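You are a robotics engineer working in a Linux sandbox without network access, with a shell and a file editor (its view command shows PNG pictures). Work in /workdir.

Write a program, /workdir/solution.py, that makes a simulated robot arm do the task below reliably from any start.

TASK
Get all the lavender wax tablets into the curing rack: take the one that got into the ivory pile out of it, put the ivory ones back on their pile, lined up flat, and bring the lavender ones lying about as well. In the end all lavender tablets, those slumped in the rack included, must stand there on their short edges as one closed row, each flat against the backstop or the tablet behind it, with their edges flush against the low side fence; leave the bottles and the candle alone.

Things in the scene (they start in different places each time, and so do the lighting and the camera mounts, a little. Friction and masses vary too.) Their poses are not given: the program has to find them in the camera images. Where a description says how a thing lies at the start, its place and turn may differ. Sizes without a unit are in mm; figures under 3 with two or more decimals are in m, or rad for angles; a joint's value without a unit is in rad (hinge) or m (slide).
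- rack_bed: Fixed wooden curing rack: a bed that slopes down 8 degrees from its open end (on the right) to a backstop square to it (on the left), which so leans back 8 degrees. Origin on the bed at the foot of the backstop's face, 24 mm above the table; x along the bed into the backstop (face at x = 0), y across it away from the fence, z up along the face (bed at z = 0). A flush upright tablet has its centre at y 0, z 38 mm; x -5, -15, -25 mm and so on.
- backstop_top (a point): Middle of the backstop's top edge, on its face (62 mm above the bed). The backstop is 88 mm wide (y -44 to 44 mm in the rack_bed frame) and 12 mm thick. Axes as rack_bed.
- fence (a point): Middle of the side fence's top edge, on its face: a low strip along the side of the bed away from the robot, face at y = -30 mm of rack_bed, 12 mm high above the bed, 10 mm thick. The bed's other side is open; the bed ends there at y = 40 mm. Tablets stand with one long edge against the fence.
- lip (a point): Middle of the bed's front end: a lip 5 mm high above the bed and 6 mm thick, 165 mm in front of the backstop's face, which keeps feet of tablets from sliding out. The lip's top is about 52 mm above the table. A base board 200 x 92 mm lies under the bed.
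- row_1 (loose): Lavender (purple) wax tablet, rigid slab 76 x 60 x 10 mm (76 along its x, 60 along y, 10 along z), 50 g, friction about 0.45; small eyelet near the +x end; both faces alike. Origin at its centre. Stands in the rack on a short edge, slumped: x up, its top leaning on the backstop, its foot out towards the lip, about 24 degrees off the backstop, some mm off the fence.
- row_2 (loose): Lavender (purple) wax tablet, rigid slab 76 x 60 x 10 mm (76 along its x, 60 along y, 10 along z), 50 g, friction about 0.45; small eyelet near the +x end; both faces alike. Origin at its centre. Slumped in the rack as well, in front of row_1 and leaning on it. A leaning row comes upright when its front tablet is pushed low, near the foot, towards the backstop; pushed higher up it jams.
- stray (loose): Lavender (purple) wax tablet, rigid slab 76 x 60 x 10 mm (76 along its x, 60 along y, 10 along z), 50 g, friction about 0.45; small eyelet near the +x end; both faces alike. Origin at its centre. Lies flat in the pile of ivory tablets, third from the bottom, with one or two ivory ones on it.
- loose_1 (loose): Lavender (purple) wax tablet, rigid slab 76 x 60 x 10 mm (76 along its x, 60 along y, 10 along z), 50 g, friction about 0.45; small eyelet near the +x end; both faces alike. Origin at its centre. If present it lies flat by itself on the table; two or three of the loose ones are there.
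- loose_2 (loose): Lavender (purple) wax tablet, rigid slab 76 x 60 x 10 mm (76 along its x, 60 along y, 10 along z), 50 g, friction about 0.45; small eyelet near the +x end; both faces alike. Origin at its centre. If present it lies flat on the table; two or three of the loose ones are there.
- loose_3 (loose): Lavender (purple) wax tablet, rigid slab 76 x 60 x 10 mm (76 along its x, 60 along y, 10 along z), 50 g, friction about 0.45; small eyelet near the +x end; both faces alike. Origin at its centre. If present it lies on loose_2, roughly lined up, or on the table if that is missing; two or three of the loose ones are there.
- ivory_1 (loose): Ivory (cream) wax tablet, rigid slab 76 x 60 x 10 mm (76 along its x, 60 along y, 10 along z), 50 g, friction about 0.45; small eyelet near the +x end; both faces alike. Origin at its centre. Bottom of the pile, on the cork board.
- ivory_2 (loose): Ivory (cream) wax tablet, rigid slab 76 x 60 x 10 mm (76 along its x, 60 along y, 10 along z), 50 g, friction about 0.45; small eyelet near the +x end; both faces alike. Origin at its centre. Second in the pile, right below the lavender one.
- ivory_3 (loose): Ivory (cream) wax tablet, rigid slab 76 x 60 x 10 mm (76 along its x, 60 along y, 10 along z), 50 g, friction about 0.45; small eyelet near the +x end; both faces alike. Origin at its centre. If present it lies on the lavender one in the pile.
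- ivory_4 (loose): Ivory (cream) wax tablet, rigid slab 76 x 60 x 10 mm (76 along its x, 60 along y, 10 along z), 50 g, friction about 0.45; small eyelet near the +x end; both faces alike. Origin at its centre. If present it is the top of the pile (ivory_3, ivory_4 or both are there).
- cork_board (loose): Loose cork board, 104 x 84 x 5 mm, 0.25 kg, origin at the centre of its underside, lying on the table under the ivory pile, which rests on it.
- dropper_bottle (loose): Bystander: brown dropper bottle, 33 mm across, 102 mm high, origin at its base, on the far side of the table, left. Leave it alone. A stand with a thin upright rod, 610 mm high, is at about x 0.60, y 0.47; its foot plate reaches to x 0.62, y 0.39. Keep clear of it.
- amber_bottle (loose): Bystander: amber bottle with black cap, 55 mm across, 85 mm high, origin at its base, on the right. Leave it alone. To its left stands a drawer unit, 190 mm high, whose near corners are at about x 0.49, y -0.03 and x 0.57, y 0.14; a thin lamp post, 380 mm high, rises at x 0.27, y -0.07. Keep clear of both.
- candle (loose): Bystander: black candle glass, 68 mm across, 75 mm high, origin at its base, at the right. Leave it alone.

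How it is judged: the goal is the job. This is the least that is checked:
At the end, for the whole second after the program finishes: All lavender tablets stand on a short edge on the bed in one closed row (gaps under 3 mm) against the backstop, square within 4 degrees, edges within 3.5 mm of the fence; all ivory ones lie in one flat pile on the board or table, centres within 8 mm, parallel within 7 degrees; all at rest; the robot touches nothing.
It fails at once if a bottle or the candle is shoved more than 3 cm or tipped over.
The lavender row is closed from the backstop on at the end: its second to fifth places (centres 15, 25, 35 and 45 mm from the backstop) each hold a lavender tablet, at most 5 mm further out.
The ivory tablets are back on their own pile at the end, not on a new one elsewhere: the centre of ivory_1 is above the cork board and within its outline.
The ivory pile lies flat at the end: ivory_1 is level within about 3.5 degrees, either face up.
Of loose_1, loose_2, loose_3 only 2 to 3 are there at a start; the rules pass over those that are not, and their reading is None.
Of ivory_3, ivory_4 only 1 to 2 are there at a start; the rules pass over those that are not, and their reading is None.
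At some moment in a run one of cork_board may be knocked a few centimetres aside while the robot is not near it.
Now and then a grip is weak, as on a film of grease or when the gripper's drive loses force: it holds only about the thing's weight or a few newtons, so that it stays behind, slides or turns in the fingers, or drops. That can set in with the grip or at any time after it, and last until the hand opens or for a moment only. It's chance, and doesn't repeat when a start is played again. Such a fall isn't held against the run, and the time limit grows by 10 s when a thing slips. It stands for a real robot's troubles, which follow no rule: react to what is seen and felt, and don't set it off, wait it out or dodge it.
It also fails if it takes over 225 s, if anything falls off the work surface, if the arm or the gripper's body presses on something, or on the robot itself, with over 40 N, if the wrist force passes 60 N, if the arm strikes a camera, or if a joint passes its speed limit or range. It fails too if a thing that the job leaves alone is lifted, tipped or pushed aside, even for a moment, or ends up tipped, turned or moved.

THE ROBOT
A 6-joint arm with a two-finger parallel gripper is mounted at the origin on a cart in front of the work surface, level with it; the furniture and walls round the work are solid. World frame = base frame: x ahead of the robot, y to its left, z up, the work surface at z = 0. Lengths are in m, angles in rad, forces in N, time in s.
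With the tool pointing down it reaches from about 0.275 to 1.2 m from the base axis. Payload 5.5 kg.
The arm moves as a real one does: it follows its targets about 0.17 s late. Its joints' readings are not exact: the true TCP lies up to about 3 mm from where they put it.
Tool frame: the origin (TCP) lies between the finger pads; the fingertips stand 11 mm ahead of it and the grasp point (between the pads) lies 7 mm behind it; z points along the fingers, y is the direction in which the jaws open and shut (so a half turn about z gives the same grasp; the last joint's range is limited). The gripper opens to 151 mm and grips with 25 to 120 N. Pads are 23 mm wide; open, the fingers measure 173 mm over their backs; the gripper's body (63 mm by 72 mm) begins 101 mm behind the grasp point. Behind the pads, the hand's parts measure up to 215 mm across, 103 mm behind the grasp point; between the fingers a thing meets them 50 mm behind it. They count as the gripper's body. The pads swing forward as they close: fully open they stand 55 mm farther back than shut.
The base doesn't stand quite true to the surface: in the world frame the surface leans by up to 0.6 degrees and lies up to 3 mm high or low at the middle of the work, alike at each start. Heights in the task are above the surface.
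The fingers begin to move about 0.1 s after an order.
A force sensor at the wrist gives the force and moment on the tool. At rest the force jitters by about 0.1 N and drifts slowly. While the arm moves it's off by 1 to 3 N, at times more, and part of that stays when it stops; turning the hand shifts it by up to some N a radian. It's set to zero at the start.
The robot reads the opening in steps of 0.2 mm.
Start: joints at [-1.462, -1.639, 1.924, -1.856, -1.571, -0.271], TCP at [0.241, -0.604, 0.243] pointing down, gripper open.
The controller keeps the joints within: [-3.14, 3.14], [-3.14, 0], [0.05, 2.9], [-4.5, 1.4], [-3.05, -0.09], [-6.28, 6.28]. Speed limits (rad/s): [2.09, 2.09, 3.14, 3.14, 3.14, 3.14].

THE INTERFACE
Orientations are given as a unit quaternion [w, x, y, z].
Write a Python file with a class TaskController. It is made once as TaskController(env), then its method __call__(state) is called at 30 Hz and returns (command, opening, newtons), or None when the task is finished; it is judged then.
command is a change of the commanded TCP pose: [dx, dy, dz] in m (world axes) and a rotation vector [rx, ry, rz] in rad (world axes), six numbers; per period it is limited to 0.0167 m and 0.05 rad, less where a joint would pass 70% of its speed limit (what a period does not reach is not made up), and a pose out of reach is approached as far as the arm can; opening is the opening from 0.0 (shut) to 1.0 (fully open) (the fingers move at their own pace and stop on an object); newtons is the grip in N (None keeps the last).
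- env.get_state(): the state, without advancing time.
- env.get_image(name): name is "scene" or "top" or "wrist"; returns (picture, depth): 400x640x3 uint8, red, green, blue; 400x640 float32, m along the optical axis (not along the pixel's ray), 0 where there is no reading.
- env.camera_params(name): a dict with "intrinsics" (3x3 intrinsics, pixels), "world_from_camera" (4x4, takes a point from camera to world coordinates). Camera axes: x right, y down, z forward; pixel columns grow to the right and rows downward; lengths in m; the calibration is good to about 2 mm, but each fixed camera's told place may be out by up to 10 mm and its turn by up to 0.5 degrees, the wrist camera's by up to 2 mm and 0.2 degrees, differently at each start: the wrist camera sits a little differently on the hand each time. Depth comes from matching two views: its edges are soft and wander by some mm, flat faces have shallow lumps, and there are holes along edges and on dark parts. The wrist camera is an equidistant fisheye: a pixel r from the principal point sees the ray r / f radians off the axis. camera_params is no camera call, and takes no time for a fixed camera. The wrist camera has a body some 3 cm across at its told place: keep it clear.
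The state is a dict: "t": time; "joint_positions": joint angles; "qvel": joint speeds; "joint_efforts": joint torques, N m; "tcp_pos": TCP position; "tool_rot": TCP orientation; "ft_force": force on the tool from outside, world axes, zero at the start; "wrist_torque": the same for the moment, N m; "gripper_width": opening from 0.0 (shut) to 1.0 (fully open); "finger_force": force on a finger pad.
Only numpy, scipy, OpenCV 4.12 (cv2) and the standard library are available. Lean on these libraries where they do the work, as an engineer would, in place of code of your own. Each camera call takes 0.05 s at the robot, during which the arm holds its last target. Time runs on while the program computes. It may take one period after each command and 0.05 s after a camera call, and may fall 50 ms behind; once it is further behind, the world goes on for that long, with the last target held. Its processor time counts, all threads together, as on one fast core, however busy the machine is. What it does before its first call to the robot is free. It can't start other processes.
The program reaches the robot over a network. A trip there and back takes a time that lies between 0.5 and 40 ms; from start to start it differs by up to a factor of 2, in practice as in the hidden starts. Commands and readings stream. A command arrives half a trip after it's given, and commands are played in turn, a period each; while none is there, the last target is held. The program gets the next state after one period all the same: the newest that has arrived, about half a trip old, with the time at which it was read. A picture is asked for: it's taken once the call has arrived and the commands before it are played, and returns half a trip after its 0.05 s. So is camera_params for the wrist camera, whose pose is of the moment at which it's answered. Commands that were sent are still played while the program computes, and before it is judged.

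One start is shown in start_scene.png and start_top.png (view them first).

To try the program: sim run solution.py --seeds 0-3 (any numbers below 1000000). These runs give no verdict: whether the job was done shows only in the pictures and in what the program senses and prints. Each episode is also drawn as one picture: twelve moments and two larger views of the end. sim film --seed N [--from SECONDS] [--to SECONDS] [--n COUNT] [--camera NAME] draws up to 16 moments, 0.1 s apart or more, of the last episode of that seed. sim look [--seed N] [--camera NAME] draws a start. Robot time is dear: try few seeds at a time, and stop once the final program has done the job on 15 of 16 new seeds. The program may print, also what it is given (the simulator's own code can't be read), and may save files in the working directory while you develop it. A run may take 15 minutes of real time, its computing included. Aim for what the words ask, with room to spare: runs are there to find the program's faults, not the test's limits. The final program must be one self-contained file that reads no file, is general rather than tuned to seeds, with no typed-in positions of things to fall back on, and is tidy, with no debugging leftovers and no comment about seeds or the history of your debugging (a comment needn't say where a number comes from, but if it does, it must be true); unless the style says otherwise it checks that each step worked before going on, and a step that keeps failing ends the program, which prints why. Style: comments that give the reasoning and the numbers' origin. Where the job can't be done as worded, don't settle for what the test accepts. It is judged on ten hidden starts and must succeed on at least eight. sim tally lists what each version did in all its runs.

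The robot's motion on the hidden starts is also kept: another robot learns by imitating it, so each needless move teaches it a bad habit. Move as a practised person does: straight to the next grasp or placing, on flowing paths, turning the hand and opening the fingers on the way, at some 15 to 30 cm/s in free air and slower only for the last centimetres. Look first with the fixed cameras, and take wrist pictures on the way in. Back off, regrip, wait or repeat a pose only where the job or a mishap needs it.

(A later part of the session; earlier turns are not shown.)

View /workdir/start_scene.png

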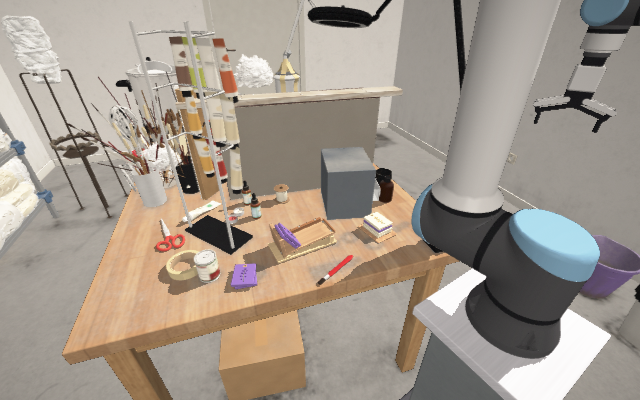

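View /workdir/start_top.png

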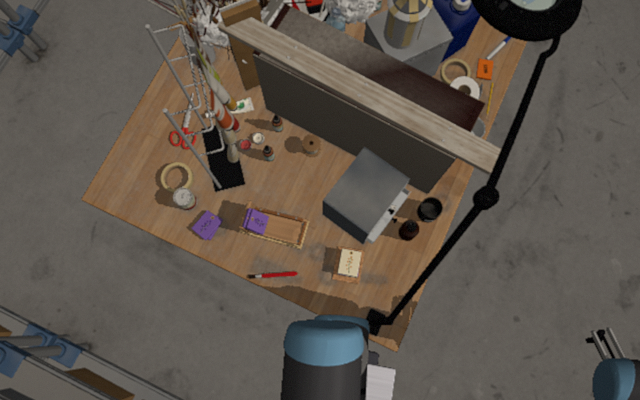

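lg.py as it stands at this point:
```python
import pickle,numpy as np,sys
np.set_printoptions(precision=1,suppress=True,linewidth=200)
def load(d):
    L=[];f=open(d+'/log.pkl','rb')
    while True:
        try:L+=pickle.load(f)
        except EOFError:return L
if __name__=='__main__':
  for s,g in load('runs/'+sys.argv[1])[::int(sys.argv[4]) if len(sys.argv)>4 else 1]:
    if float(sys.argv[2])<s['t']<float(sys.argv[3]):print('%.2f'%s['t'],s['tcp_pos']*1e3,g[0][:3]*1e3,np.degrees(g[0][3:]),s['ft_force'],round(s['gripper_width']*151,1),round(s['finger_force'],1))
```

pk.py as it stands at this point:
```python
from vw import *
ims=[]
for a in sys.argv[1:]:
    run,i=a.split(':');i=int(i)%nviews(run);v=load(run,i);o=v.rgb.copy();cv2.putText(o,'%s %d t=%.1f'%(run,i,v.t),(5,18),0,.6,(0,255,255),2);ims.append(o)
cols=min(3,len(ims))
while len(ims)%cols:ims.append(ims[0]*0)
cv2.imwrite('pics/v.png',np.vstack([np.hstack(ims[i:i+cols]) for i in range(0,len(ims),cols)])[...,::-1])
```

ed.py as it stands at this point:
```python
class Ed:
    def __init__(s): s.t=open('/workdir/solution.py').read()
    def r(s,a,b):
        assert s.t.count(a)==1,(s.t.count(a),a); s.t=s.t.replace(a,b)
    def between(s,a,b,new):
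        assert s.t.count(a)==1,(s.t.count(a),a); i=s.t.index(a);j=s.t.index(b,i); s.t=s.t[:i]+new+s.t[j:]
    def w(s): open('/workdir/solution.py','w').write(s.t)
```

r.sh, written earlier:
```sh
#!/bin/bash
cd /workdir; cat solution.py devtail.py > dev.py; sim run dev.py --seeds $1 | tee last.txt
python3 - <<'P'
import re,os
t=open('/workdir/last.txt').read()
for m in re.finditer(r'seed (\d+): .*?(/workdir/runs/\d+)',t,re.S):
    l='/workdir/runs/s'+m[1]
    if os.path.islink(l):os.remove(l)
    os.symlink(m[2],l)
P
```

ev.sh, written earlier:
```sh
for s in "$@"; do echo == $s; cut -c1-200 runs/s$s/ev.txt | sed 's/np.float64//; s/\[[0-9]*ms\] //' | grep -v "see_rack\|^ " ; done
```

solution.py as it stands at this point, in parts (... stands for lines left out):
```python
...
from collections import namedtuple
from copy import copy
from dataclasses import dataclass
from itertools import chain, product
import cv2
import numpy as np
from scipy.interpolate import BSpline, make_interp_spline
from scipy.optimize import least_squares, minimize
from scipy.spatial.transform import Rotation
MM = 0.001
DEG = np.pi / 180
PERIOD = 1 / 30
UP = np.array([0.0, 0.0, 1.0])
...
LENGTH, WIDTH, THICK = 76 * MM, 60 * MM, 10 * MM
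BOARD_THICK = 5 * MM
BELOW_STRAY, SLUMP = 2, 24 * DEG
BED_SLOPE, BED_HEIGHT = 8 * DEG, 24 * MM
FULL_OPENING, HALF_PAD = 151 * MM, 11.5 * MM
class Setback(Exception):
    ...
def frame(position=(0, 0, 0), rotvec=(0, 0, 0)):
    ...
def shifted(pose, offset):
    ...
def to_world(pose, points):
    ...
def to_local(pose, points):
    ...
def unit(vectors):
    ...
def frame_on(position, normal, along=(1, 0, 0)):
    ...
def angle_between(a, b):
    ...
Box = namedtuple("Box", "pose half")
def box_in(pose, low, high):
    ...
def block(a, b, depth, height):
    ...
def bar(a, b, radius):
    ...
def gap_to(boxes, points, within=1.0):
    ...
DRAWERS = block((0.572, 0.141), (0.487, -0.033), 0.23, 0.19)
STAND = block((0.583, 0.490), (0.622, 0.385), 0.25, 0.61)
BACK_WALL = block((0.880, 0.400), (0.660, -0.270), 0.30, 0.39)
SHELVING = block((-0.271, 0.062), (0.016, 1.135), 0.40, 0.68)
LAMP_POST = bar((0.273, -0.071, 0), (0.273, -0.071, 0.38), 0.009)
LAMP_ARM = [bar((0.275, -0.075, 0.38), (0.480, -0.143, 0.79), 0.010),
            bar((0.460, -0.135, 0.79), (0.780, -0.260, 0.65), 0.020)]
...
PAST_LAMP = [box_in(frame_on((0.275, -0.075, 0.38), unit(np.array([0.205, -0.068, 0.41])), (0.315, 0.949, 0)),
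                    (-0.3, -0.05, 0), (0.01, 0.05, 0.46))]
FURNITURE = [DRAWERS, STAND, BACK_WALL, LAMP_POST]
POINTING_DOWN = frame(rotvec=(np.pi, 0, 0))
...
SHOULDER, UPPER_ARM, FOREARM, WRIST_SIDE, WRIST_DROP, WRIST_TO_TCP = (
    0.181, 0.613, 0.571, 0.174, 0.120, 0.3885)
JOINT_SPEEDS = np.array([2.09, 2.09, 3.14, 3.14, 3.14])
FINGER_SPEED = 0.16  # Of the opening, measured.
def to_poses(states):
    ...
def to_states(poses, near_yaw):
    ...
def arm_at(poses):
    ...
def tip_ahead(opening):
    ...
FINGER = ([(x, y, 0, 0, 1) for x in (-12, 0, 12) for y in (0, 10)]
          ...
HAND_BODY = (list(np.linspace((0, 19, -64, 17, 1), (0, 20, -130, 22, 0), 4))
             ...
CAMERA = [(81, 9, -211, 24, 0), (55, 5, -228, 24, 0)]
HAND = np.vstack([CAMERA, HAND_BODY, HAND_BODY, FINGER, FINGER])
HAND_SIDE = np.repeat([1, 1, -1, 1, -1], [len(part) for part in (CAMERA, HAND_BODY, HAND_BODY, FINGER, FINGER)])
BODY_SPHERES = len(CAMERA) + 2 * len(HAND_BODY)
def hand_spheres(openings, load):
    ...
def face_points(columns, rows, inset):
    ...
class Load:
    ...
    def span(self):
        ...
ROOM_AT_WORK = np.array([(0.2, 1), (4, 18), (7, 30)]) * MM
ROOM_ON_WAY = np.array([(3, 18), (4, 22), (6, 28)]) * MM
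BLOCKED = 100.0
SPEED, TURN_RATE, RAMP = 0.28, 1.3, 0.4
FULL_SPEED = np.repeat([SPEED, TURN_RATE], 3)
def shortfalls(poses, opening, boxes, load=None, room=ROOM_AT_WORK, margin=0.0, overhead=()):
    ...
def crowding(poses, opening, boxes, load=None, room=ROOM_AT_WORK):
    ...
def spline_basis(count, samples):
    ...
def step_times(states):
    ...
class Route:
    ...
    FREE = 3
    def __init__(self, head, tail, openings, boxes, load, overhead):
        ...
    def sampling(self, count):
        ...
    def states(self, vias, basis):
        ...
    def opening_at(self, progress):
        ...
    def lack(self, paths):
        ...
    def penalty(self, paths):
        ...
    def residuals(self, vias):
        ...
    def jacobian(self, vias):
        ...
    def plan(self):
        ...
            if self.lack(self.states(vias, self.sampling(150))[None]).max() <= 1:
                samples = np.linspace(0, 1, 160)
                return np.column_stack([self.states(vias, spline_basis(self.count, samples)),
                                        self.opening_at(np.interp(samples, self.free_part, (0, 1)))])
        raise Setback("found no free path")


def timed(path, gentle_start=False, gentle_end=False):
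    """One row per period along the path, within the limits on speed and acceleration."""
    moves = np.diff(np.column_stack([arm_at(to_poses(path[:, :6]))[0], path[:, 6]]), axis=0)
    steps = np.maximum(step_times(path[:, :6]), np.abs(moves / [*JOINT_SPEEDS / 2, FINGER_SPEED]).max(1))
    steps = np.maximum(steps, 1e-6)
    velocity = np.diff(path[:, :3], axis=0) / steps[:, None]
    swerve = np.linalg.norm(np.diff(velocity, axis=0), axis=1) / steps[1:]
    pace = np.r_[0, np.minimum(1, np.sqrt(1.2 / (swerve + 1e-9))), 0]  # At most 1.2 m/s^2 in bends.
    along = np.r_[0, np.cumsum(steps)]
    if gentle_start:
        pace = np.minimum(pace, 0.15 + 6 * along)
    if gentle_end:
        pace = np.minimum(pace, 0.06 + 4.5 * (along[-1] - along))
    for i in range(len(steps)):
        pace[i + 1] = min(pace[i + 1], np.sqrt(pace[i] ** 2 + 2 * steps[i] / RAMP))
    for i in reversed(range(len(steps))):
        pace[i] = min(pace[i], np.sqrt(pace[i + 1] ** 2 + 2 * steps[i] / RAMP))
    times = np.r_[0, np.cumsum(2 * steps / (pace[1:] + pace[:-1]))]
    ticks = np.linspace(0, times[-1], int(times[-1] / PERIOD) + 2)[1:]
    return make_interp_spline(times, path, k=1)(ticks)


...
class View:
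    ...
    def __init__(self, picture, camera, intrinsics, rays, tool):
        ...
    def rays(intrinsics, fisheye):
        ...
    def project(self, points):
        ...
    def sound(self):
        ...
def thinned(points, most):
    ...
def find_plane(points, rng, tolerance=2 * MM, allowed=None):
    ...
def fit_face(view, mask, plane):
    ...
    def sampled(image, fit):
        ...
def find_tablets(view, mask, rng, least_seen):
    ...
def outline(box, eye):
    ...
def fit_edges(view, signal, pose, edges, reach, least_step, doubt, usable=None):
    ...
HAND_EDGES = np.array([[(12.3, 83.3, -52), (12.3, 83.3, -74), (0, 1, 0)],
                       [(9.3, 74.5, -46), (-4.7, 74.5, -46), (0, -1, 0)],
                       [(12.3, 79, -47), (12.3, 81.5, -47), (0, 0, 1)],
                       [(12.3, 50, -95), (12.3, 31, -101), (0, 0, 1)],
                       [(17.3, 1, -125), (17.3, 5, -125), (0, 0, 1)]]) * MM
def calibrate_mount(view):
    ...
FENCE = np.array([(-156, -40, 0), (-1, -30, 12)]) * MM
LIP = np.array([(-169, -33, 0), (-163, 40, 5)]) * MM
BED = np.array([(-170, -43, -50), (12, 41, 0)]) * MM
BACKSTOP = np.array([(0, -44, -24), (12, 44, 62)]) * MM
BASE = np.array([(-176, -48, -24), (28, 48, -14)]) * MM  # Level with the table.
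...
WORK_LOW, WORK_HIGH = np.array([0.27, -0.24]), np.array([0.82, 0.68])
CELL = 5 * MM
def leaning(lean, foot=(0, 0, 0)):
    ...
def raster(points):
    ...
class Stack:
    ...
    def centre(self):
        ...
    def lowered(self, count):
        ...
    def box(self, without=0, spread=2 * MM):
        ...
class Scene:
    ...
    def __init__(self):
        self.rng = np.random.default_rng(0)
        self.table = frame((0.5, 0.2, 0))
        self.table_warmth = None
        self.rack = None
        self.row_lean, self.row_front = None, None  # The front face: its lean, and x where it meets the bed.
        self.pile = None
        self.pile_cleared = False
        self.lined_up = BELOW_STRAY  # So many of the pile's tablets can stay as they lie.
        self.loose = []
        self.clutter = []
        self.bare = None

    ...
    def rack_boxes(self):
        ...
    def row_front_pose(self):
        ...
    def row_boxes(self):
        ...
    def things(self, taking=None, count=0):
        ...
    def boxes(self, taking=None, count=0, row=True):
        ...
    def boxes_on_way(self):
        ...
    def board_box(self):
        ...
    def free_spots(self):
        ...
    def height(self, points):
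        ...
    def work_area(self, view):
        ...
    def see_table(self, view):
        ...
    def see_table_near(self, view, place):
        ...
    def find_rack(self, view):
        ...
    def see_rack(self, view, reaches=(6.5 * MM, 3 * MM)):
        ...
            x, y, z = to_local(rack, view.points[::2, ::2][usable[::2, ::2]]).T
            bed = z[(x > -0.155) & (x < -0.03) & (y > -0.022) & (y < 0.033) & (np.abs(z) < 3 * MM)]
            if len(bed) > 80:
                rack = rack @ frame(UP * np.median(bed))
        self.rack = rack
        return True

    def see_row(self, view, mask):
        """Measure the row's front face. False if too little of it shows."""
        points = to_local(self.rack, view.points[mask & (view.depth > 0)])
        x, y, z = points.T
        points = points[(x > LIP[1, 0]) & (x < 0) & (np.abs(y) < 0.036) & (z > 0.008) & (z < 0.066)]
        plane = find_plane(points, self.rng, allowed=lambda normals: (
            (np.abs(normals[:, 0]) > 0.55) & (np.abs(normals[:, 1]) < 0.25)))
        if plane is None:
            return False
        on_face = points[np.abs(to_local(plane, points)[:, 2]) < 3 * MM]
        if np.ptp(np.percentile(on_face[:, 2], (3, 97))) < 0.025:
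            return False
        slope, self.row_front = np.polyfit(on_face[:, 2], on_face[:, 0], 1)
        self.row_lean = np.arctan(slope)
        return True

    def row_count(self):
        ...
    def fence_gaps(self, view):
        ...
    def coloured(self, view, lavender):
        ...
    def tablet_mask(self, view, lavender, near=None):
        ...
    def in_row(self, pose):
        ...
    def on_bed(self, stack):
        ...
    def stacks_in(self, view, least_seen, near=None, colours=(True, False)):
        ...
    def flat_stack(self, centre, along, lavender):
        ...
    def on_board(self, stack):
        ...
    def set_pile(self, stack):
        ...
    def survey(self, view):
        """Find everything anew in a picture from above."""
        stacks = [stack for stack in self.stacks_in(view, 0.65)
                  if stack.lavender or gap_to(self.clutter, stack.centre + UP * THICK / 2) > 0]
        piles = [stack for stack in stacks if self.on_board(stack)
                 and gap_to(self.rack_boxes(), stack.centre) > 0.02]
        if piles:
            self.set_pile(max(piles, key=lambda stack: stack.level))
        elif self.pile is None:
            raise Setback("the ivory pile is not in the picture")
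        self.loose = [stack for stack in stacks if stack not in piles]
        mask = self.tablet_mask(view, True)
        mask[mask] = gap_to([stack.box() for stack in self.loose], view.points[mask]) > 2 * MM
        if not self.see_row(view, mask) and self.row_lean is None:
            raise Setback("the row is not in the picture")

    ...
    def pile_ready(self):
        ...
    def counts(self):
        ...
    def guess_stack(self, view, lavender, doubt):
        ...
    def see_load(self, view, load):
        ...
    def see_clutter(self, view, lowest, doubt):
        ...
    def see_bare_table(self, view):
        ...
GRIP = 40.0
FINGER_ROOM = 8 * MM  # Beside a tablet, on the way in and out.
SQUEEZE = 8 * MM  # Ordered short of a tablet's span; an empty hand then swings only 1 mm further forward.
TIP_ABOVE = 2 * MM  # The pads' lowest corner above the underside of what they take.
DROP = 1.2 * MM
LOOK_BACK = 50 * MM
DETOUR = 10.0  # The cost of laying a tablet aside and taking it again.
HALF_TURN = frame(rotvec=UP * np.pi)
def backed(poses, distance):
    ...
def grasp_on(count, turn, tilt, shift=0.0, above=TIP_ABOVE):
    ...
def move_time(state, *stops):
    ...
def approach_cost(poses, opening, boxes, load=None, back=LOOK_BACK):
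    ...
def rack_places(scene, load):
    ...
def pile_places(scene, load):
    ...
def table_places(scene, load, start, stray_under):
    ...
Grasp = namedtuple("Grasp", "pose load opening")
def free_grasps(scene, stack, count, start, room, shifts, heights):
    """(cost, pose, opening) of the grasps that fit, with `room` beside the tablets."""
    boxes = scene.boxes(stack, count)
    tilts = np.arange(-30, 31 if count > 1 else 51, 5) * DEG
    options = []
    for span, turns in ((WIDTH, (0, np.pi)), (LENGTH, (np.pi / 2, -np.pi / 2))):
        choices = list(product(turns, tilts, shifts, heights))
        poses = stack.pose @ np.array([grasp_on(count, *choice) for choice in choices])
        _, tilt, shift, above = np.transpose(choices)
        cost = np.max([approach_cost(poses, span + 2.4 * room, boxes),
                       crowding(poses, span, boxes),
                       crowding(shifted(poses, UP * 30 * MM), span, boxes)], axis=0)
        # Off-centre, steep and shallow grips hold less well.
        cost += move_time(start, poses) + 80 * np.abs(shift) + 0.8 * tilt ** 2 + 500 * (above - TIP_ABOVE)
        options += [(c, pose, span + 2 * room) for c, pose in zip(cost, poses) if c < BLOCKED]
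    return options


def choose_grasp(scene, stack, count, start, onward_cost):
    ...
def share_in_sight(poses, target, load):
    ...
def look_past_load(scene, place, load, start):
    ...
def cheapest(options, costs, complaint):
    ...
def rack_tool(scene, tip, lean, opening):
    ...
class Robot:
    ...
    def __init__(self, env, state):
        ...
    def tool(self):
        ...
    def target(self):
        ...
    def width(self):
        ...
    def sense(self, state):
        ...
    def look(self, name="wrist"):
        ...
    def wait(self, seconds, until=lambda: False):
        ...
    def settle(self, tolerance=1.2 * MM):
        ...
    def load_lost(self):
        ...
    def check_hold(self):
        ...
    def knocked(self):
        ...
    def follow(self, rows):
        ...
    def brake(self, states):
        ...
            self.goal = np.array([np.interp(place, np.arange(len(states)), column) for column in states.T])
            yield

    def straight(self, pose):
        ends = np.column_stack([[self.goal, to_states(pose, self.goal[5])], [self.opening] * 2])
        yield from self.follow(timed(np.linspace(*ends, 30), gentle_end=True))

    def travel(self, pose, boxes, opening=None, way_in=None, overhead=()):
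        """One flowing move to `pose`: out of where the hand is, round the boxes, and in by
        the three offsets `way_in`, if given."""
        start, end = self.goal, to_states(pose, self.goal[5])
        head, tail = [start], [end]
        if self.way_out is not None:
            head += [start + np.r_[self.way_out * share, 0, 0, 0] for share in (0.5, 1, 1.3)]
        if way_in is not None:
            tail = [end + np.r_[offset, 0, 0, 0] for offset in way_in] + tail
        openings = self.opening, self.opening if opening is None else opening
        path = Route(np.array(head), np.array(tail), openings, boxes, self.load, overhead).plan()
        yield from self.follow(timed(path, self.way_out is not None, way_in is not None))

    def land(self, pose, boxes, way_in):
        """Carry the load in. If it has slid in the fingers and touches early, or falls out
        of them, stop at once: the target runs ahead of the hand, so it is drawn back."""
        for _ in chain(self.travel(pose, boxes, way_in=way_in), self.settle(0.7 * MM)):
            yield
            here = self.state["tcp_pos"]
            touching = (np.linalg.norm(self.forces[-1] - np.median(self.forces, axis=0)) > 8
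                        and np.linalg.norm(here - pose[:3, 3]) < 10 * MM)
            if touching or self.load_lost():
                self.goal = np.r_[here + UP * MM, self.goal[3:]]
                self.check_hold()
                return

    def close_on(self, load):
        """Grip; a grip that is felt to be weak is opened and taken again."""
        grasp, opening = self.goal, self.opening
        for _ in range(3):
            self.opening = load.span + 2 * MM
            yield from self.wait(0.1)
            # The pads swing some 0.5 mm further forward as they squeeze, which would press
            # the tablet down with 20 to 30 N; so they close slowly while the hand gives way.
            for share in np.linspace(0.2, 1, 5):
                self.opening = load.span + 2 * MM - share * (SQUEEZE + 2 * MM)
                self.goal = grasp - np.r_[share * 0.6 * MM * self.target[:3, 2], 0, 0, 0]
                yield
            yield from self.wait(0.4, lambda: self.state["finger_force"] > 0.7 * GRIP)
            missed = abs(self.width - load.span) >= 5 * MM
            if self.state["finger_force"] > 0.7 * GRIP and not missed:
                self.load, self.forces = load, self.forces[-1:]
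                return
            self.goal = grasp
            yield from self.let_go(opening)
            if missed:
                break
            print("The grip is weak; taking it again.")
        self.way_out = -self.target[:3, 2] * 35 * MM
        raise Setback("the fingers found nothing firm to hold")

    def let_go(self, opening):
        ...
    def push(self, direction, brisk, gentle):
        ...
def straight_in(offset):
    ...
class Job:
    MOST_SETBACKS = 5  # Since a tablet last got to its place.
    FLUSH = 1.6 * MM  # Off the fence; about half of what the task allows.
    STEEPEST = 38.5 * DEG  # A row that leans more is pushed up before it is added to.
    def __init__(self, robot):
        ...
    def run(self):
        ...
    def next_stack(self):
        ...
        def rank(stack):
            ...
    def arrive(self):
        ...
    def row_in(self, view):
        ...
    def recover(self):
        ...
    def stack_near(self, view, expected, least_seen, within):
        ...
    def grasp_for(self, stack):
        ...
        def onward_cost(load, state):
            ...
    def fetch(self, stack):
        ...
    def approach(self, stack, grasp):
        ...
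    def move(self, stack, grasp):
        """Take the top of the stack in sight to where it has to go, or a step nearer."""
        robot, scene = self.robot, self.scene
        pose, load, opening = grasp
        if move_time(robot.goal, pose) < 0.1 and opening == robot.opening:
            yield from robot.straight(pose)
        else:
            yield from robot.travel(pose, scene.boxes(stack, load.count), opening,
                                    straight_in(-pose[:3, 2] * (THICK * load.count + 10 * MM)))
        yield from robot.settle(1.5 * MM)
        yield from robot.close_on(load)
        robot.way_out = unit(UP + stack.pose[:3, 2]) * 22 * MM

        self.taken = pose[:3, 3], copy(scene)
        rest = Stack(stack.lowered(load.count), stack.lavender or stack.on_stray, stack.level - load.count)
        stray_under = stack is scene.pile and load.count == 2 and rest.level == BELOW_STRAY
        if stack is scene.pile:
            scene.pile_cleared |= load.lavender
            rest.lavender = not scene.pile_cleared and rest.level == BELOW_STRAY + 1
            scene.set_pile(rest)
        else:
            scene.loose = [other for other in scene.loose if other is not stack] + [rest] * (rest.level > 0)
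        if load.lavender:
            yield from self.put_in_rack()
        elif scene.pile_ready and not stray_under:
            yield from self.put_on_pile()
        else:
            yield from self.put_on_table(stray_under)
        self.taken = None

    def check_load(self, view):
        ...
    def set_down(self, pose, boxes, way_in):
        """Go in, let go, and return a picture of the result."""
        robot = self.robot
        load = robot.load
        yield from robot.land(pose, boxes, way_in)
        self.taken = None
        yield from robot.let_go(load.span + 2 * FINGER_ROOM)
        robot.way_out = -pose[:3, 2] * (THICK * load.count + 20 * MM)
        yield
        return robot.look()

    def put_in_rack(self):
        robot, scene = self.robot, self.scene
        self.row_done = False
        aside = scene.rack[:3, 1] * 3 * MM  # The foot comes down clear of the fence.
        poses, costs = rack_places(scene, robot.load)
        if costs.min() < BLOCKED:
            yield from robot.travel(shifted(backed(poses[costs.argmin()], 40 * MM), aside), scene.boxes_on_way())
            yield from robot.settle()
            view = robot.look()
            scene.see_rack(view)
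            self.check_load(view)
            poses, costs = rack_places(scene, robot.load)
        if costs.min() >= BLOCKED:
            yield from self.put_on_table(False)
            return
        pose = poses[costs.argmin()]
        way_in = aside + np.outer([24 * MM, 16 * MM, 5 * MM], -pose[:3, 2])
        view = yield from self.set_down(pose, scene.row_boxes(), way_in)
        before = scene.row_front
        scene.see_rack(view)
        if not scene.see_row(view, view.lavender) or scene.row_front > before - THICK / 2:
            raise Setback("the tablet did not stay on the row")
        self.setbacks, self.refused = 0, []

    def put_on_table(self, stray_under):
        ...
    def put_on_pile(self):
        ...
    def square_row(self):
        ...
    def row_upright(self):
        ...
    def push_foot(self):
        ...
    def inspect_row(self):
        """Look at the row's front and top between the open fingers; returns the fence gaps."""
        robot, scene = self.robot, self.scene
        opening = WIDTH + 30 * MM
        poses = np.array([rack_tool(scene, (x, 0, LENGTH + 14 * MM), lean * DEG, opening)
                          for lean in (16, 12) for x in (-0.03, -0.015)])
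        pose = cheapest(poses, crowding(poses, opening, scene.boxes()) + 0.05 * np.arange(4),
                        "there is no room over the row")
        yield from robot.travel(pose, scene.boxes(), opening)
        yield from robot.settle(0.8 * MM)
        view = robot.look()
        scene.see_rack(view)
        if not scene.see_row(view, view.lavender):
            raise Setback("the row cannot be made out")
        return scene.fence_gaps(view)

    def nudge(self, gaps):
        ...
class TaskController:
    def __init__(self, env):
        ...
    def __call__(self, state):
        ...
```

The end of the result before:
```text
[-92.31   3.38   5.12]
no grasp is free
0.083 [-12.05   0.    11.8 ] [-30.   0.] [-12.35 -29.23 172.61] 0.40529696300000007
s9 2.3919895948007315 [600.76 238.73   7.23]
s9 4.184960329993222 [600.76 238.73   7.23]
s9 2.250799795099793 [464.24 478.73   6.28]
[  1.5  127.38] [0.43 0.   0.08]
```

```bash
cd /workdir && sed -i 's/_wrap(None,.choose_grasp.,lambda a,r:(_ld(r\[1\]),/_wrap(None,"choose_grasp",lambda a,r:(_ld(r[1]),r[2],/' devtail.py && grep -c 'r\[2\],' devtail.py && ./r.sh 7,10,11,12 1
```

```text
1
seed 7: ran (88.75 s, 0.88 s of it while the program computed)
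  peaks (forces smoothed over 0.04 s; joint_speed as a share of its limit): {'wrist_N': 11.98, 'joint_speed': 0.45}
  printed:
    /workdir/runs/139743
    DROP 11.1 [493. 424.  99.]
    Setback at 12 s: the load slipped out of the fingers.
    DROP 32.3 [463. 249. 103.]
    Setback at 33 s: the load slipped out of the fingers.
    Done.
seed 10: ran (86.86 s, 0.42 s of it while the program computed)
  peaks (forces smoothed over 0.04 s; joint_speed as a share of its limit): {'wrist_N': 11.74, 'joint_speed': 0.41}
  printed:
    /workdir/runs/137957
    DROP 10.6 [629. 261.  68.]
    Setback at 11 s: the load slipped out of the fingers.
    Setback at 19 s: the load slipped out of the fingers.
    DROP 45.0 [443. 133.  88.]
    Setback at 46 s: the load slipped out of the fingers.
    Setback at 64 s: the load slipped out of the fingers.
    Done.
seed 11: ran (58.83 s, 0.53 s of it while the program computed)
  peaks (forces smoothed over 0.04 s; joint_speed as a share of its limit): {'wrist_N': 50.02, 'joint_speed': 0.38}
  printed:
    /workdir/runs/138147
    DROP 13.2 [456. 268.  98.]
    DROP 18.8 [594. 253.  53.]
    Setback at 19 s: the load slipped out of the fingers.
    Done.
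seed 12: stopped at 39.18 s: the force at the wrist passed 60 N (39.18 s, 0.49 s of it while the program computed)
  peaks (forces smoothed over 0.04 s; joint_speed as a share of its limit): {'wrist_N': 62.12, 'joint_speed': 0.39}
  printed:
    /workdir/runs/109173
    DROP 18.9 [584. 203.  66.]
    Setback at 19 s: the load slipped out of the fingers.
    DROP 31.7 [497. 193. 104.]
    Setback at 32 s: the load slipped out of the fingers.
seed 7 drawn, picture: /workdir/pics/film_73_7.png
seed 10 drawn, picture: /workdir/pics/film_73_10.png
seed 11 drawn, picture: /workdir/pics/film_73_11.png
seed 12 drawn, picture: /workdir/pics/film_73_12.png
4 run
```

```bash
cd /workdir && bash ev.sh 12 | tail -14; python3 lg.py s12 38.2 39.3 2; echo; python3 lg.py s11 12.9 14.4 2; echo;  python3 lg.py s10 17.2 19 2; echo; python3 lg.py s10 62.5 64.4 2; python3 pk.py s12:-2 s12:-1 s10:7
```

View /workdir/pics/v.png

```text
27.2 plan ([617.5, 190.6, 9.8], [-39.5, -22.5, -60.2], 'zmax', 40.3, 'len', 91.3, 'lack', [0.1, 0.1, 0.1, 0.0])
30.2 plan ([452.1, 204.7, 105.2], [7.5, -1.5, -99.5], 'zmax', 105.5, 'len', 222.1, 'lack', [0.2, 0.0, 0.0, 0.0])
31.7 DROP 31.7 [497. 193. 104.]
32.2 Setback at 32 s: the load slipped out of the fingers.
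32.2 plan ([547.4, 165.9, 300.0], [0.0, 0.0, -180.0], 'zmax', 300.0, 'len', 223.8, 'lack', [0.3, 0.0, 0.7, 0.0])
34.6 see_row (True, 27.0, -58.9, 2)
34.6 survey (([442.4, -84.2, 38.2], 172.4, 0.4, 'I', 4), [([460.5, 214.5, 68.2], 105.6, 43.2, 'L', 1), ([471.7, 371.1, 0.4], 169.5, 0.4, 'L', 1)])
34.6 guess_stack (True, [([460.5, 214.5, 68.2], 105.6, 43.2, 'L', 1), ([471.7, 371.1, 0.4], 169.5, 0.4, 'L', 1)])
34.6 guess_stack (True, [([460.5, 214.5, 68.2], 105.6, 43.2, 'L', 1), ([471.7, 371.1, 0.4], 169.5, 0.4, 'L', 1)])
34.6 choose_grasp (([-15.8, -0.0, 0.6], 20.0, 1, 0.06), 0.076, [61.9, -5.4, 101.8])
34.6 plan ([452.6, 177.4, 105.2], [61.9, -5.4, -258.2], 'zmax', 300.0, 'len', 217.0, 'lack', [0.0, 0.0, 0.0, 0.0])
36.9 stack_near (([460.5, 214.5, 68.2], 105.6, 43.2, 'L', 1), ([457.5, 212.7, 65.9], 106.2, 42.7, 'L', 1))
36.9 choose_grasp (([-5.8, -0.0, 1.0], 25.0, 1, 0.076), 0.083, [35.5, 17.4, -161.6])
36.9 plan ([452.4, 210.1, 67.2], [35.5, 17.4, -161.6], 'zmax', 114.7, 'len', 85.2, 'lack', [0.6, 0.7, 0.0, 0.0])
38.21 [441.4 196.5 113.6] [442.1 198.6 110.7] [  42.     6.1 -193.9] [0.3 1.3 1. ] 80.7 0.0
38.27 [441.3 197.5 112.7] [443.7 198.6 108.1] [  40.9    7.5 -189.3] [-0.4  1.3  0.8] 81.1 0.0
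38.34 [441.9 198.1 111.2] [445.7 198.5 105.2] [  39.9    9.  -184.8] [0.9 1.8 1.4] 81.5 0.0
38.41 [443.1 198.3 109.1] [448.  198.1 102. ] [  39.    10.5 -180.3] [0.2 1.2 1.7] 81.8 0.0
38.48 [444.8 198.3 106.5] [450.5 197.7  98.5] [  38.2   12.1 -175.9] [0.2 1.1 1.4] 82.2 0.0
38.54 [446.8 198.1 103.6] [453.1 197.3  94.9] [  37.3   13.7 -171.6] [0.4 1.1 1. ] 82.6 0.0
38.61 [449.2 197.7 100.4] [455.2 196.9  91.6] [  36.7   15.  -168. ] [0.6 1.3 1.5] 82.9 0.0
38.67 [451.5 197.4  97.1] [456.9 196.9  88.7] [  36.1   16.1 -165.1] [0.4 1.1 1.2] 82.9 0.0
38.74 [453.7 197.1  93.8] [458.  197.1  86.2] [  35.7   16.9 -162.9] [1.2 1.1 1.2] 82.9 0.0
38.81 [455.6 197.   90.8] [458.1 198.3  83.3] [  35.5   17.4 -161.7] [1.3 0.8 0.7] 82.9 0.0
38.88 [456.9 197.3  87.9] [456.6 201.6  78.8] [  35.5   17.4 -161.6] [0.7 0.5 1.6] 82.9 0.0
38.94 [457.3 198.6  84.6] [455.2 204.3  75.1] [  35.5   17.4 -161.6] [0.7 0.5 0.9] 82.9 0.0
39.01 [456.8 200.6  80.9] [454.2 206.4  72.3] [  35.5   17.4 -161.6] [0.9 0.8 1. ] 82.9 0.0
39.08 [455.8 202.9  77.4] [453.5 207.9  70.2] [  35.5   17.4 -161.6] [ 1.  -2.   4.9] 82.9 2.5

12.96 [456.9 267.8 100. ] [456.5 267.9 100. ] [  15.5   -3.4 -102.2] [-0.8 -0.3 -0.9] 57.8 42.4
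13.09 [456.5 267.9  99.9] [456.4 268.2  98.6] [  15.5   -3.4 -102.1] [-0.6 -0.1 -0.6] 57.8 42.4
13.16 [456.5 268.   99.6] [456.  269.2  94.4] [  15.6   -3.4 -102.1] [-0.9 -0.3 -0.4] 57.8 42.4
13.22 [456.5 268.4  98.1] [455.4 270.9  87.4] [  15.7   -3.4 -101.9] [-1.1 -0.7  0.1] 57.8 42.4
13.29 [456.3 269.2  94.7] [455.5 272.8  80.3] [  15.8   -3.4 -101.9] [-1.1 -0.9  0.8] 57.8 42.4
13.36 [456.  270.5  89.5] [455.8 274.3  75. ] [  15.8   -3.4 -101.9] [-0.8 -0.5 -0.2] 60.5 0.1
13.43 [455.9 272.   83.7] [456.3 275.4  71. ] [  15.8   -3.4 -101.9] [-0.1 -0.2 -0.8] 62.0 0.0
13.49 [455.9 273.4  78.4] [457.1 276.1  68.1] [  15.8   -3.4 -101.9] [-1.  -0.8 -0.2] 62.0 0.0
13.56 [456.2 274.5  74. ] [457.9 276.5  66. ] [  15.8   -3.4 -101.9] [-1.1 -0.7 -0.5] 59.4 0.1
13.62 [457.8 274.9  71.3] [456.5 274.9  73.2] [  15.8   -3.4 -101.9] [-14.3 -26.5  45.8] 52.9 27.8
13.69 [458.9 275.   71.1] [456.5 274.9  73.2] [  15.8   -3.4 -101.9] [-12.6 -22.   36.9] 52.7 23.6
13.76 [458.  275.1  71.7] [456.5 274.9  73.2] [  15.8   -3.4 -101.9] [-1.3 -0.3 -0.3] 60.3 0.0
13.82 [457.  275.2  72.1] [456.5 274.9  73.2] [  15.8   -3.4 -101.9] [-1.5 -0.2 -0.1] 70.9 0.0
13.89 [456.7 275.1  72.7] [456.5 274.9  73.2] [  15.8   -3.4 -101.9] [-0.8 -0.3 -0.2] 76.0 0.0
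14.10 [456.6 275.   73.2] [456.5 274.5  74.7] [  15.8   -3.4 -101.9] [-0.9 -0.5 -0.5] 76.0 0.0
14.17 [456.4 274.8  73.6] [456.2 273.4  78.6] [  15.8   -3.4 -101.9] [-1.  -0.4 -0.8] 76.0 0.0
14.23 [456.3 274.4  75. ] [455.9 271.7  84.6] [  15.8   -3.4 -101.9] [-0.8  0.  -0.9] 76.0 0.0
14.30 [456.  273.5  78.1] [455.3 269.3  93.2] [  15.8   -3.4 -101.9] [-0.9 -0.1 -1.4] 76.0 0.0
14.37 [455.7 272.1  83.2] [454.9 267.1 101. ] [  15.8   -3.4 -101.8] [-0.9 -0.8 -1.6] 76.0 0.0

17.21 [619.6 275.6  18.4] [622.8 275.   10.7] [ -5.9 -24.5 -13. ] [ 0.5 -0.3 -0.5] 76.0 0.0
17.27 [620.9 275.3  15.1] [623.5 274.8   9.1] [ -5.9 -24.5 -13. ] [ 0.3 -1.3 -0.3] 76.0 0.0
17.34 [622.  275.1  12.5] [623.9 274.7   8.4] [ -5.9 -24.5 -13. ] [ 0.4 -1.5 -0.6] 76.0 0.0
17.41 [622.8 274.9  10.6] [624.  274.7   8.1] [ -5.9 -24.5 -13. ] [ 0.8 -1.7 -0. ] 76.0 0.0
17.48 [623.3 274.8   9.4] [624.  274.7   8.1] [ -5.9 -24.5 -13. ] [ 0.8 -1.7 -0.7] 76.0 0.0
17.54 [623.7 274.7   8.7] [624.  274.7   8.1] [ -5.9 -24.5 -13. ] [ 0.3 -1.1 -0.5] 76.0 0.0
17.61 [623.8 274.7   8.3] [624.  274.7   8.2] [ -5.9 -24.5 -13. ] [ 0.3 -1.5 -0.7] 73.4 0.0
17.68 [623.9 274.7   8.2] [623.9 274.7   8.4] [ -5.9 -24.5 -13. ] [ 0.3 -1.4 -0.8] 63.2 0.0
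17.74 [624.  274.7   8.3] [623.8 274.7   8.6] [ -5.9 -24.5 -13. ] [-0.6 -1.7  5.7] 58.9 21.3
17.81 [624.2 274.8   8.7] [623.8 274.7   9.2] [ -5.9 -24.5 -13. ] [ 1.2 -1.4  1.2] 57.8 42.2
17.88 [624.  274.8   8.8] [623.8 274.8  12. ] [ -5.9 -24.5 -13. ] [ 0.7 -1.2 -1.2] 57.8 42.4
17.94 [623.6 274.7   9.5] [623.7 274.8  16.9] [ -5.9 -24.5 -13. ] [ 0.6 -1.9 -1.4] 57.8 42.3
18.01 [623.5 274.7  11.7] [623.7 274.8  24.3] [ -5.9 -24.5 -13. ] [ 0.5 -1.3 -1.4] 59.4 11.8
18.07 [623.5 274.7  15.8] [623.8 274.9  32.6] [ -5.9 -24.4 -13.3] [ 0.2 -1.5 -1.7] 59.8 6.7
18.14 [623.6 274.7  21.8] [623.9 275.5  37.7] [ -5.2 -24.  -15. ] [ 0.3 -1.4 -1. ] 59.8 5.7
18.21 [623.7 275.   28.2] [624.2 276.4  42.8] [ -4.3 -23.3 -17.6] [ 1.2 -1.5 -0.5] 59.8 1.6
18.27 [623.9 275.6  34. ] [624.6 277.6  48.7] [ -3.  -22.5 -20.9] [-0.2 -1.4 -0.1] 52.3 0.0
18.34 [624.1 276.4  39.6] [624.8 278.7  53.8] [ -1.8 -21.7 -24. ] [ 0.2 -1.  -0.2] 51.9 0.0
18.41 [624.5 277.3  45.1] [624.8 279.5  57.2] [ -1.1 -21.2 -26. ] [ 0.4 -0.4 -0.1] 59.6 0.0
18.48 [624.8 278.2  50.2] [624.8 279.8  58.6] [ -0.7 -21.  -26.9] [ 0.4 -1.7  0.2] 70.3 0.0
18.54 [625.1 278.9  54.1] [624.6 279.8  59.1] [ -0.7 -21.  -26.9] [ 0.5 -2.   0. ] 76.0 0.0
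18.61 [625.1 279.3  56.6] [623.5 280.   61.6] [ -0.7 -21.  -26.9] [ 0.7 -1.3 -0.1] 76.0 0.0
18.68 [624.6 279.5  58.5] [621.6 280.3  66.1] [ -0.7 -21.  -26.9] [ 0.6 -1.4 -0.4] 76.0 0.0
18.74 [623.6 279.8  61.1] [619.2 280.7  71.8] [ -0.7 -21.  -26.9] [ 1.1 -1.  -1.5] 76.0 0.0
18.81 [622.  280.2  64.8] [617.6 280.9  74.4] [ -0.9 -21.1 -26.5] [ 0.5 -1.  -1. ] 76.0 0.0
18.88 [620.4 280.4  68.9] [616.4 280.7  73.3] [ -1.3 -21.4 -25.3] [ 0.7 -0.6  0.4] 76.0 0.0
18.94 [619.  280.6  71.6] [615.  280.5  70.4] [ -2.  -21.8 -23.4] [ 0.4 -1.5  0.6] 76.0 0.0

62.56 [471.  165.3  29.3] [470.1 163.7  13.1] [  -5.1    1.3 -106.4] [ 0.4  0.8 -0.3] 92.0 0.0
62.62 [470.6 164.6  22.6] [470.  163.4   9.3] [  -5.1    1.3 -106.4] [ 0.5  1.  -0.6] 92.0 0.0
62.69 [470.3 164.1  16.9] [470.  163.1   6.5] [  -5.1    1.3 -106.4] [ 0.5  0.6 -1. ] 92.0 0.0
62.76 [470.1 163.6  12.4] [469.9 162.9   4.3] [  -5.1    1.3 -106.4] [0.7 0.6 0.1] 92.0 0.0
62.83 [470.  163.3   9. ] [469.9 162.8   2.7] [  -5.1    1.3 -106.4] [ 0.3  0.2 -0.5] 92.0 0.0
62.89 [469.9 163.1   6.2] [469.9 162.7   2. ] [  -5.1    1.3 -106.4] [ 0.7  0.9 -0.5] 92.0 0.0
62.96 [469.8 162.9   4.3] [469.9 162.7   1.6] [  -5.1    1.3 -106.4] [ 0.7  0.6 -0.5] 92.0 0.0
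63.02 [469.8 162.8   3. ] [469.9 162.7   1.6] [  -5.1    1.3 -106.4] [ 0.4  0.7 -0.5] 92.0 0.0
63.09 [469.8 162.7   2.3] [469.9 162.7   1.6] [  -5.1    1.3 -106.4] [ 0.   0.6 -0.1] 92.0 0.0
63.16 [469.8 162.7   1.9] [469.9 162.7   1.8] [  -5.1    1.3 -106.4] [ 0.2  0.8 -0.4] 89.5 0.0
63.23 [469.8 162.7   1.8] [469.9 162.7   2. ] [  -5.1    1.3 -106.4] [ 0.2  0.8 -0.2] 79.3 0.0
63.29 [469.9 162.7   1.9] [469.9 162.7   2.2] [  -5.1    1.3 -106.4] [-4.1  0.9 15.3] 75.1 28.0
63.36 [470.2 162.7   2.3] [469.9 162.7   3.8] [  -5.1    1.3 -106.4] [0.1 0.4 3.7] 74.4 43.6
63.42 [469.9 162.7   2.6] [469.9 162.7   7.9] [  -5.1    1.3 -106.4] [ 0.3  0.6 -1.5] 74.4 44.7
63.49 [469.7 162.7   4.1] [469.9 162.8  14. ] [  -5.1    1.3 -106.4] [ 0.9  0.9 -1.9] 74.4 44.7
63.56 [469.6 162.7   7.3] [469.9 162.8  23. ] [  -5.1    1.3 -106.4] [ 0.4  0.4 -1.5] 75.8 5.8
63.62 [469.6 162.7  12.6] [469.5 162.4  34. ] [  -5.4    1.1 -107.4] [ 0.4  0.6 -1. ] 73.3 0.0
63.69 [469.6 162.6  20.2] [469.  161.7  45.5] [  -5.9    0.7 -109.4] [ 0.9  1.  -1. ] 68.0 0.0
63.76 [469.6 162.3  29.6] [468.7 161.3  54.4] [  -6.3    0.3 -111.1] [0.5 0.4 0.2] 70.5 0.0
63.83 [469.4 161.9  39.5] [468.6 161.2  59.5] [  -6.6    0.1 -112.1] [0.1 0.3 0.6] 80.9 0.0
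63.89 [469.3 161.7  48.1] [468.6 161.2  60.6] [  -6.7    0.1 -112.3] [-0.5  1.   1. ] 91.1 0.0
63.96 [469.2 161.5  54.2] [468.7 161.4  62.1] [  -6.7    0.1 -112.3] [-0.2  0.1  0.9] 92.0 0.0
64.03 [469.  161.4  57.9] [468.7 161.7  66.1] [  -6.7    0.1 -112.3] [0.3 0.1 0.6] 92.0 0.0
64.09 [468.8 161.5  61. ] [468.9 162.3  71.9] [  -6.7    0.1 -112.3] [ 0.6  0.5 -0.4] 92.0 0.0
64.16 [468.7 161.7  64.8] [469.  162.7  76.4] [  -6.6    0.1 -112.3] [ 0.1  0.9 -0.2] 92.0 0.0
64.22 [468.8 162.1  69.3] [469.1 163.2  77.2] [  -6.6    0.1 -112. ] [ 0.6  0.7 -0.1] 92.0 0.0
64.29 [469.1 162.6  73.1] [469.3 163.7  74.2] [  -6.4    0.3 -111.3] [-0.   0.6  1. ] 92.0 0.0
64.36 [469.4 163.   74.6] [469.7 164.5  68.7] [  -6.1    0.6 -110.1] [0.1 0.6 1. ] 92.0 0.0
```

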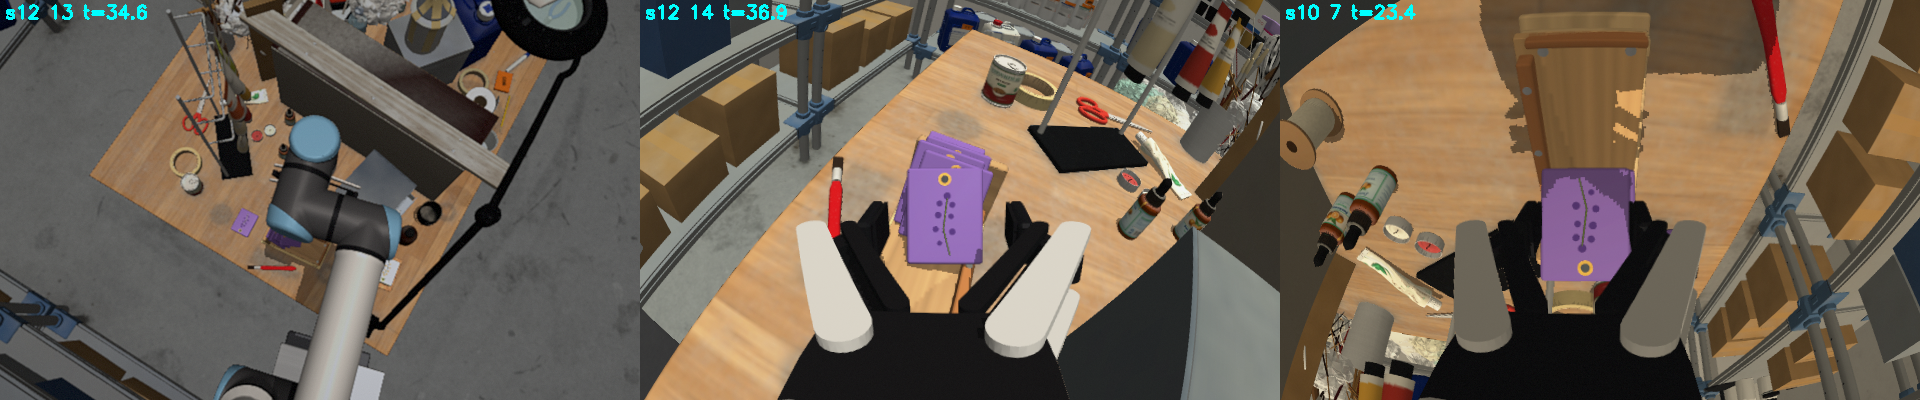

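```bash
cd /workdir && cp -rL runs/s12 runs/k12 && cat > x12.py <<'E'
from ed import Ed
e=Ed()
e.r('''        mask = self.tablet_mask(view, True)
        mask[mask] = gap_to([stack.box() for stack in self.loose], view.points[mask]) > 2 * MM
        if not self.see_row(view, mask) and self.row_lean is None:
            raise Setback("the row is not in the picture")
''','''        # A tablet that fell into the rack may hide the row, which then counts as unchanged.
        if self.row_lean is None or not any(self.on_bed(stack) for stack in self.loose):
            self.see_row(view)
        if self.row_lean is None:
            raise Setback("the row is not in the picture")
''')
e.r("def see_row(self, view, mask):","def see_row(self, view):")
e.r("view.points[mask & (view.depth > 0)])\n        x, y, z = points.T","view.points[view.lavender & (view.depth > 0)])\n        x, y, z = points.T")
e.t=e.t.replace("see_row(view, view.lavender)","see_row(view)")
e.r('''def timed(path, gentle_start=False, gentle_end=False):
    """One row per period along the path, within the limits on speed and acceleration."""''','''def timed(path, gentle_start=False, gentle_end=False, creep=0.0):
    """One row per period along the path, within the limits on speed and acceleration.
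    A gentle end slows to 17 mm/s, and keeps to that for the last distance `creep`."""''')
e.r("pace = np.minimum(pace, 0.06 + 4.5 * (along[-1] - along))","pace = np.minimum(pace, 0.06 + 4.5 * np.maximum(along[-1] - along - creep / SPEED, 0))")
e.r("way_in=None, overhead=()):","way_in=None, overhead=(), creep=0.0):")
e.r("self.way_out is not None, way_in is not None))","self.way_out is not None, way_in is not None, creep))")
e.between("    def land(self","    def close_on(",'''    def feel_way(self, move, pose, within):
        """Make a move to `pose` and settle there. A touch `within` that distance of it, or the
        loss of the load, ends the move at once. Returns whether something was touched."""
        for _ in chain(move, self.settle(0.8 * MM)):
            yield
            here = self.state["tcp_pos"]
            touching = (np.linalg.norm(self.forces[-1] - np.median(self.forces, axis=0)) > 8
                        and np.linalg.norm(here - pose[:3, 3]) < within)
            if touching or self.load_lost():
                # The target runs ahead of the hand, so it has to be drawn back.
                self.goal = np.r_[here - MM * pose[:3, 2], self.goal[3:]]
                self.check_hold()
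                return True
        return False

''')
e.r('''        yield from robot.land(pose, boxes, way_in)
''','''        # A load that has slid in the fingers touches early, and is let go there.
        yield from robot.feel_way(robot.travel(pose, boxes, way_in=way_in), pose, 10 * MM)
''')
e.between("        if move_time(robot.goal, pose) < 0.1 and","        yield from robot.close_on(load)",'''        tricky = opening < load.span + 2 * FINGER_ROOM or stack.pose[2, 2] < np.cos(3 * DEG)
        if move_time(robot.goal, pose) < 0.1 and opening == robot.opening and not tricky:
            going_in = robot.straight(pose)
        else:
            going_in = robot.travel(pose, scene.boxes(stack, load.count), opening, creep=tricky * 22 * MM,
                                    way_in=straight_in(-pose[:3, 2] * (THICK * load.count + 12 * MM)))
        if (yield from robot.feel_way(going_in, pose, 30 * MM)):
            scene.barred = scene.barred + [pose]
            robot.way_out = -pose[:3, 2] * 20 * MM
            raise Setback("a finger met something beside the tablet")
''')
e.r('''        self.clutter = []
''','''        self.clutter = []
        self.barred = []  # Grasps that were felt not to fit.
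''')
e.r('''        # Off-centre, steep and shallow''','''        for barred in scene.barred:
            cost += BLOCKED * ((np.linalg.norm(poses[:, :3, 3] - barred[:3, 3], axis=1) < 9 * MM)
                               & (np.abs(poses[:, :3, 1] @ barred[:3, 1]) > 0.9))
        # Off-centre, steep and shallow''')
e.w()
E
python3 x12.py && python3 off2.py && python3 - <<'E'
import lg,numpy as np
for r in 's0 s4 s5 s6 s7 s8 s9 s10'.split():
    L=lg.load('runs/'+r);F=np.array([s['ft_force'] for s,_ in L]);ff=np.array([s['finger_force'] for s,_ in L])
    d=np.array([np.linalg.norm(F[i]-np.median(F[i-14:i+1],0)) for i in range(15,len(F))]);ok=np.array([np.ptp(ff[i-15:i+3])<2 for i in range(15,len(F))])
    print(r,np.percentile(d[ok],(50,99,99.9,100)))
E
```

```text
[-92.31   3.38   5.12]
no grasp is free
0.083 [-12.05   0.    11.8 ] [-30.   0.] [-12.35 -29.23 172.61] 0.43860783299999984
s0 [0.8 2.3 2.9 3.2]
s4 [0.8 2.2 2.9 3.3]
s5 [0.8 2.3 3.1 4. ]
s6 [0.8 2.5 3.4 4.6]
s7 [0.8 2.4 6.9 9.1]
s8 [0.8 2.2 2.8 3.2]
s9 [0.7 2.6 3.4 3.7]
s10 [0.7 2.1 2.8 2.9]
```

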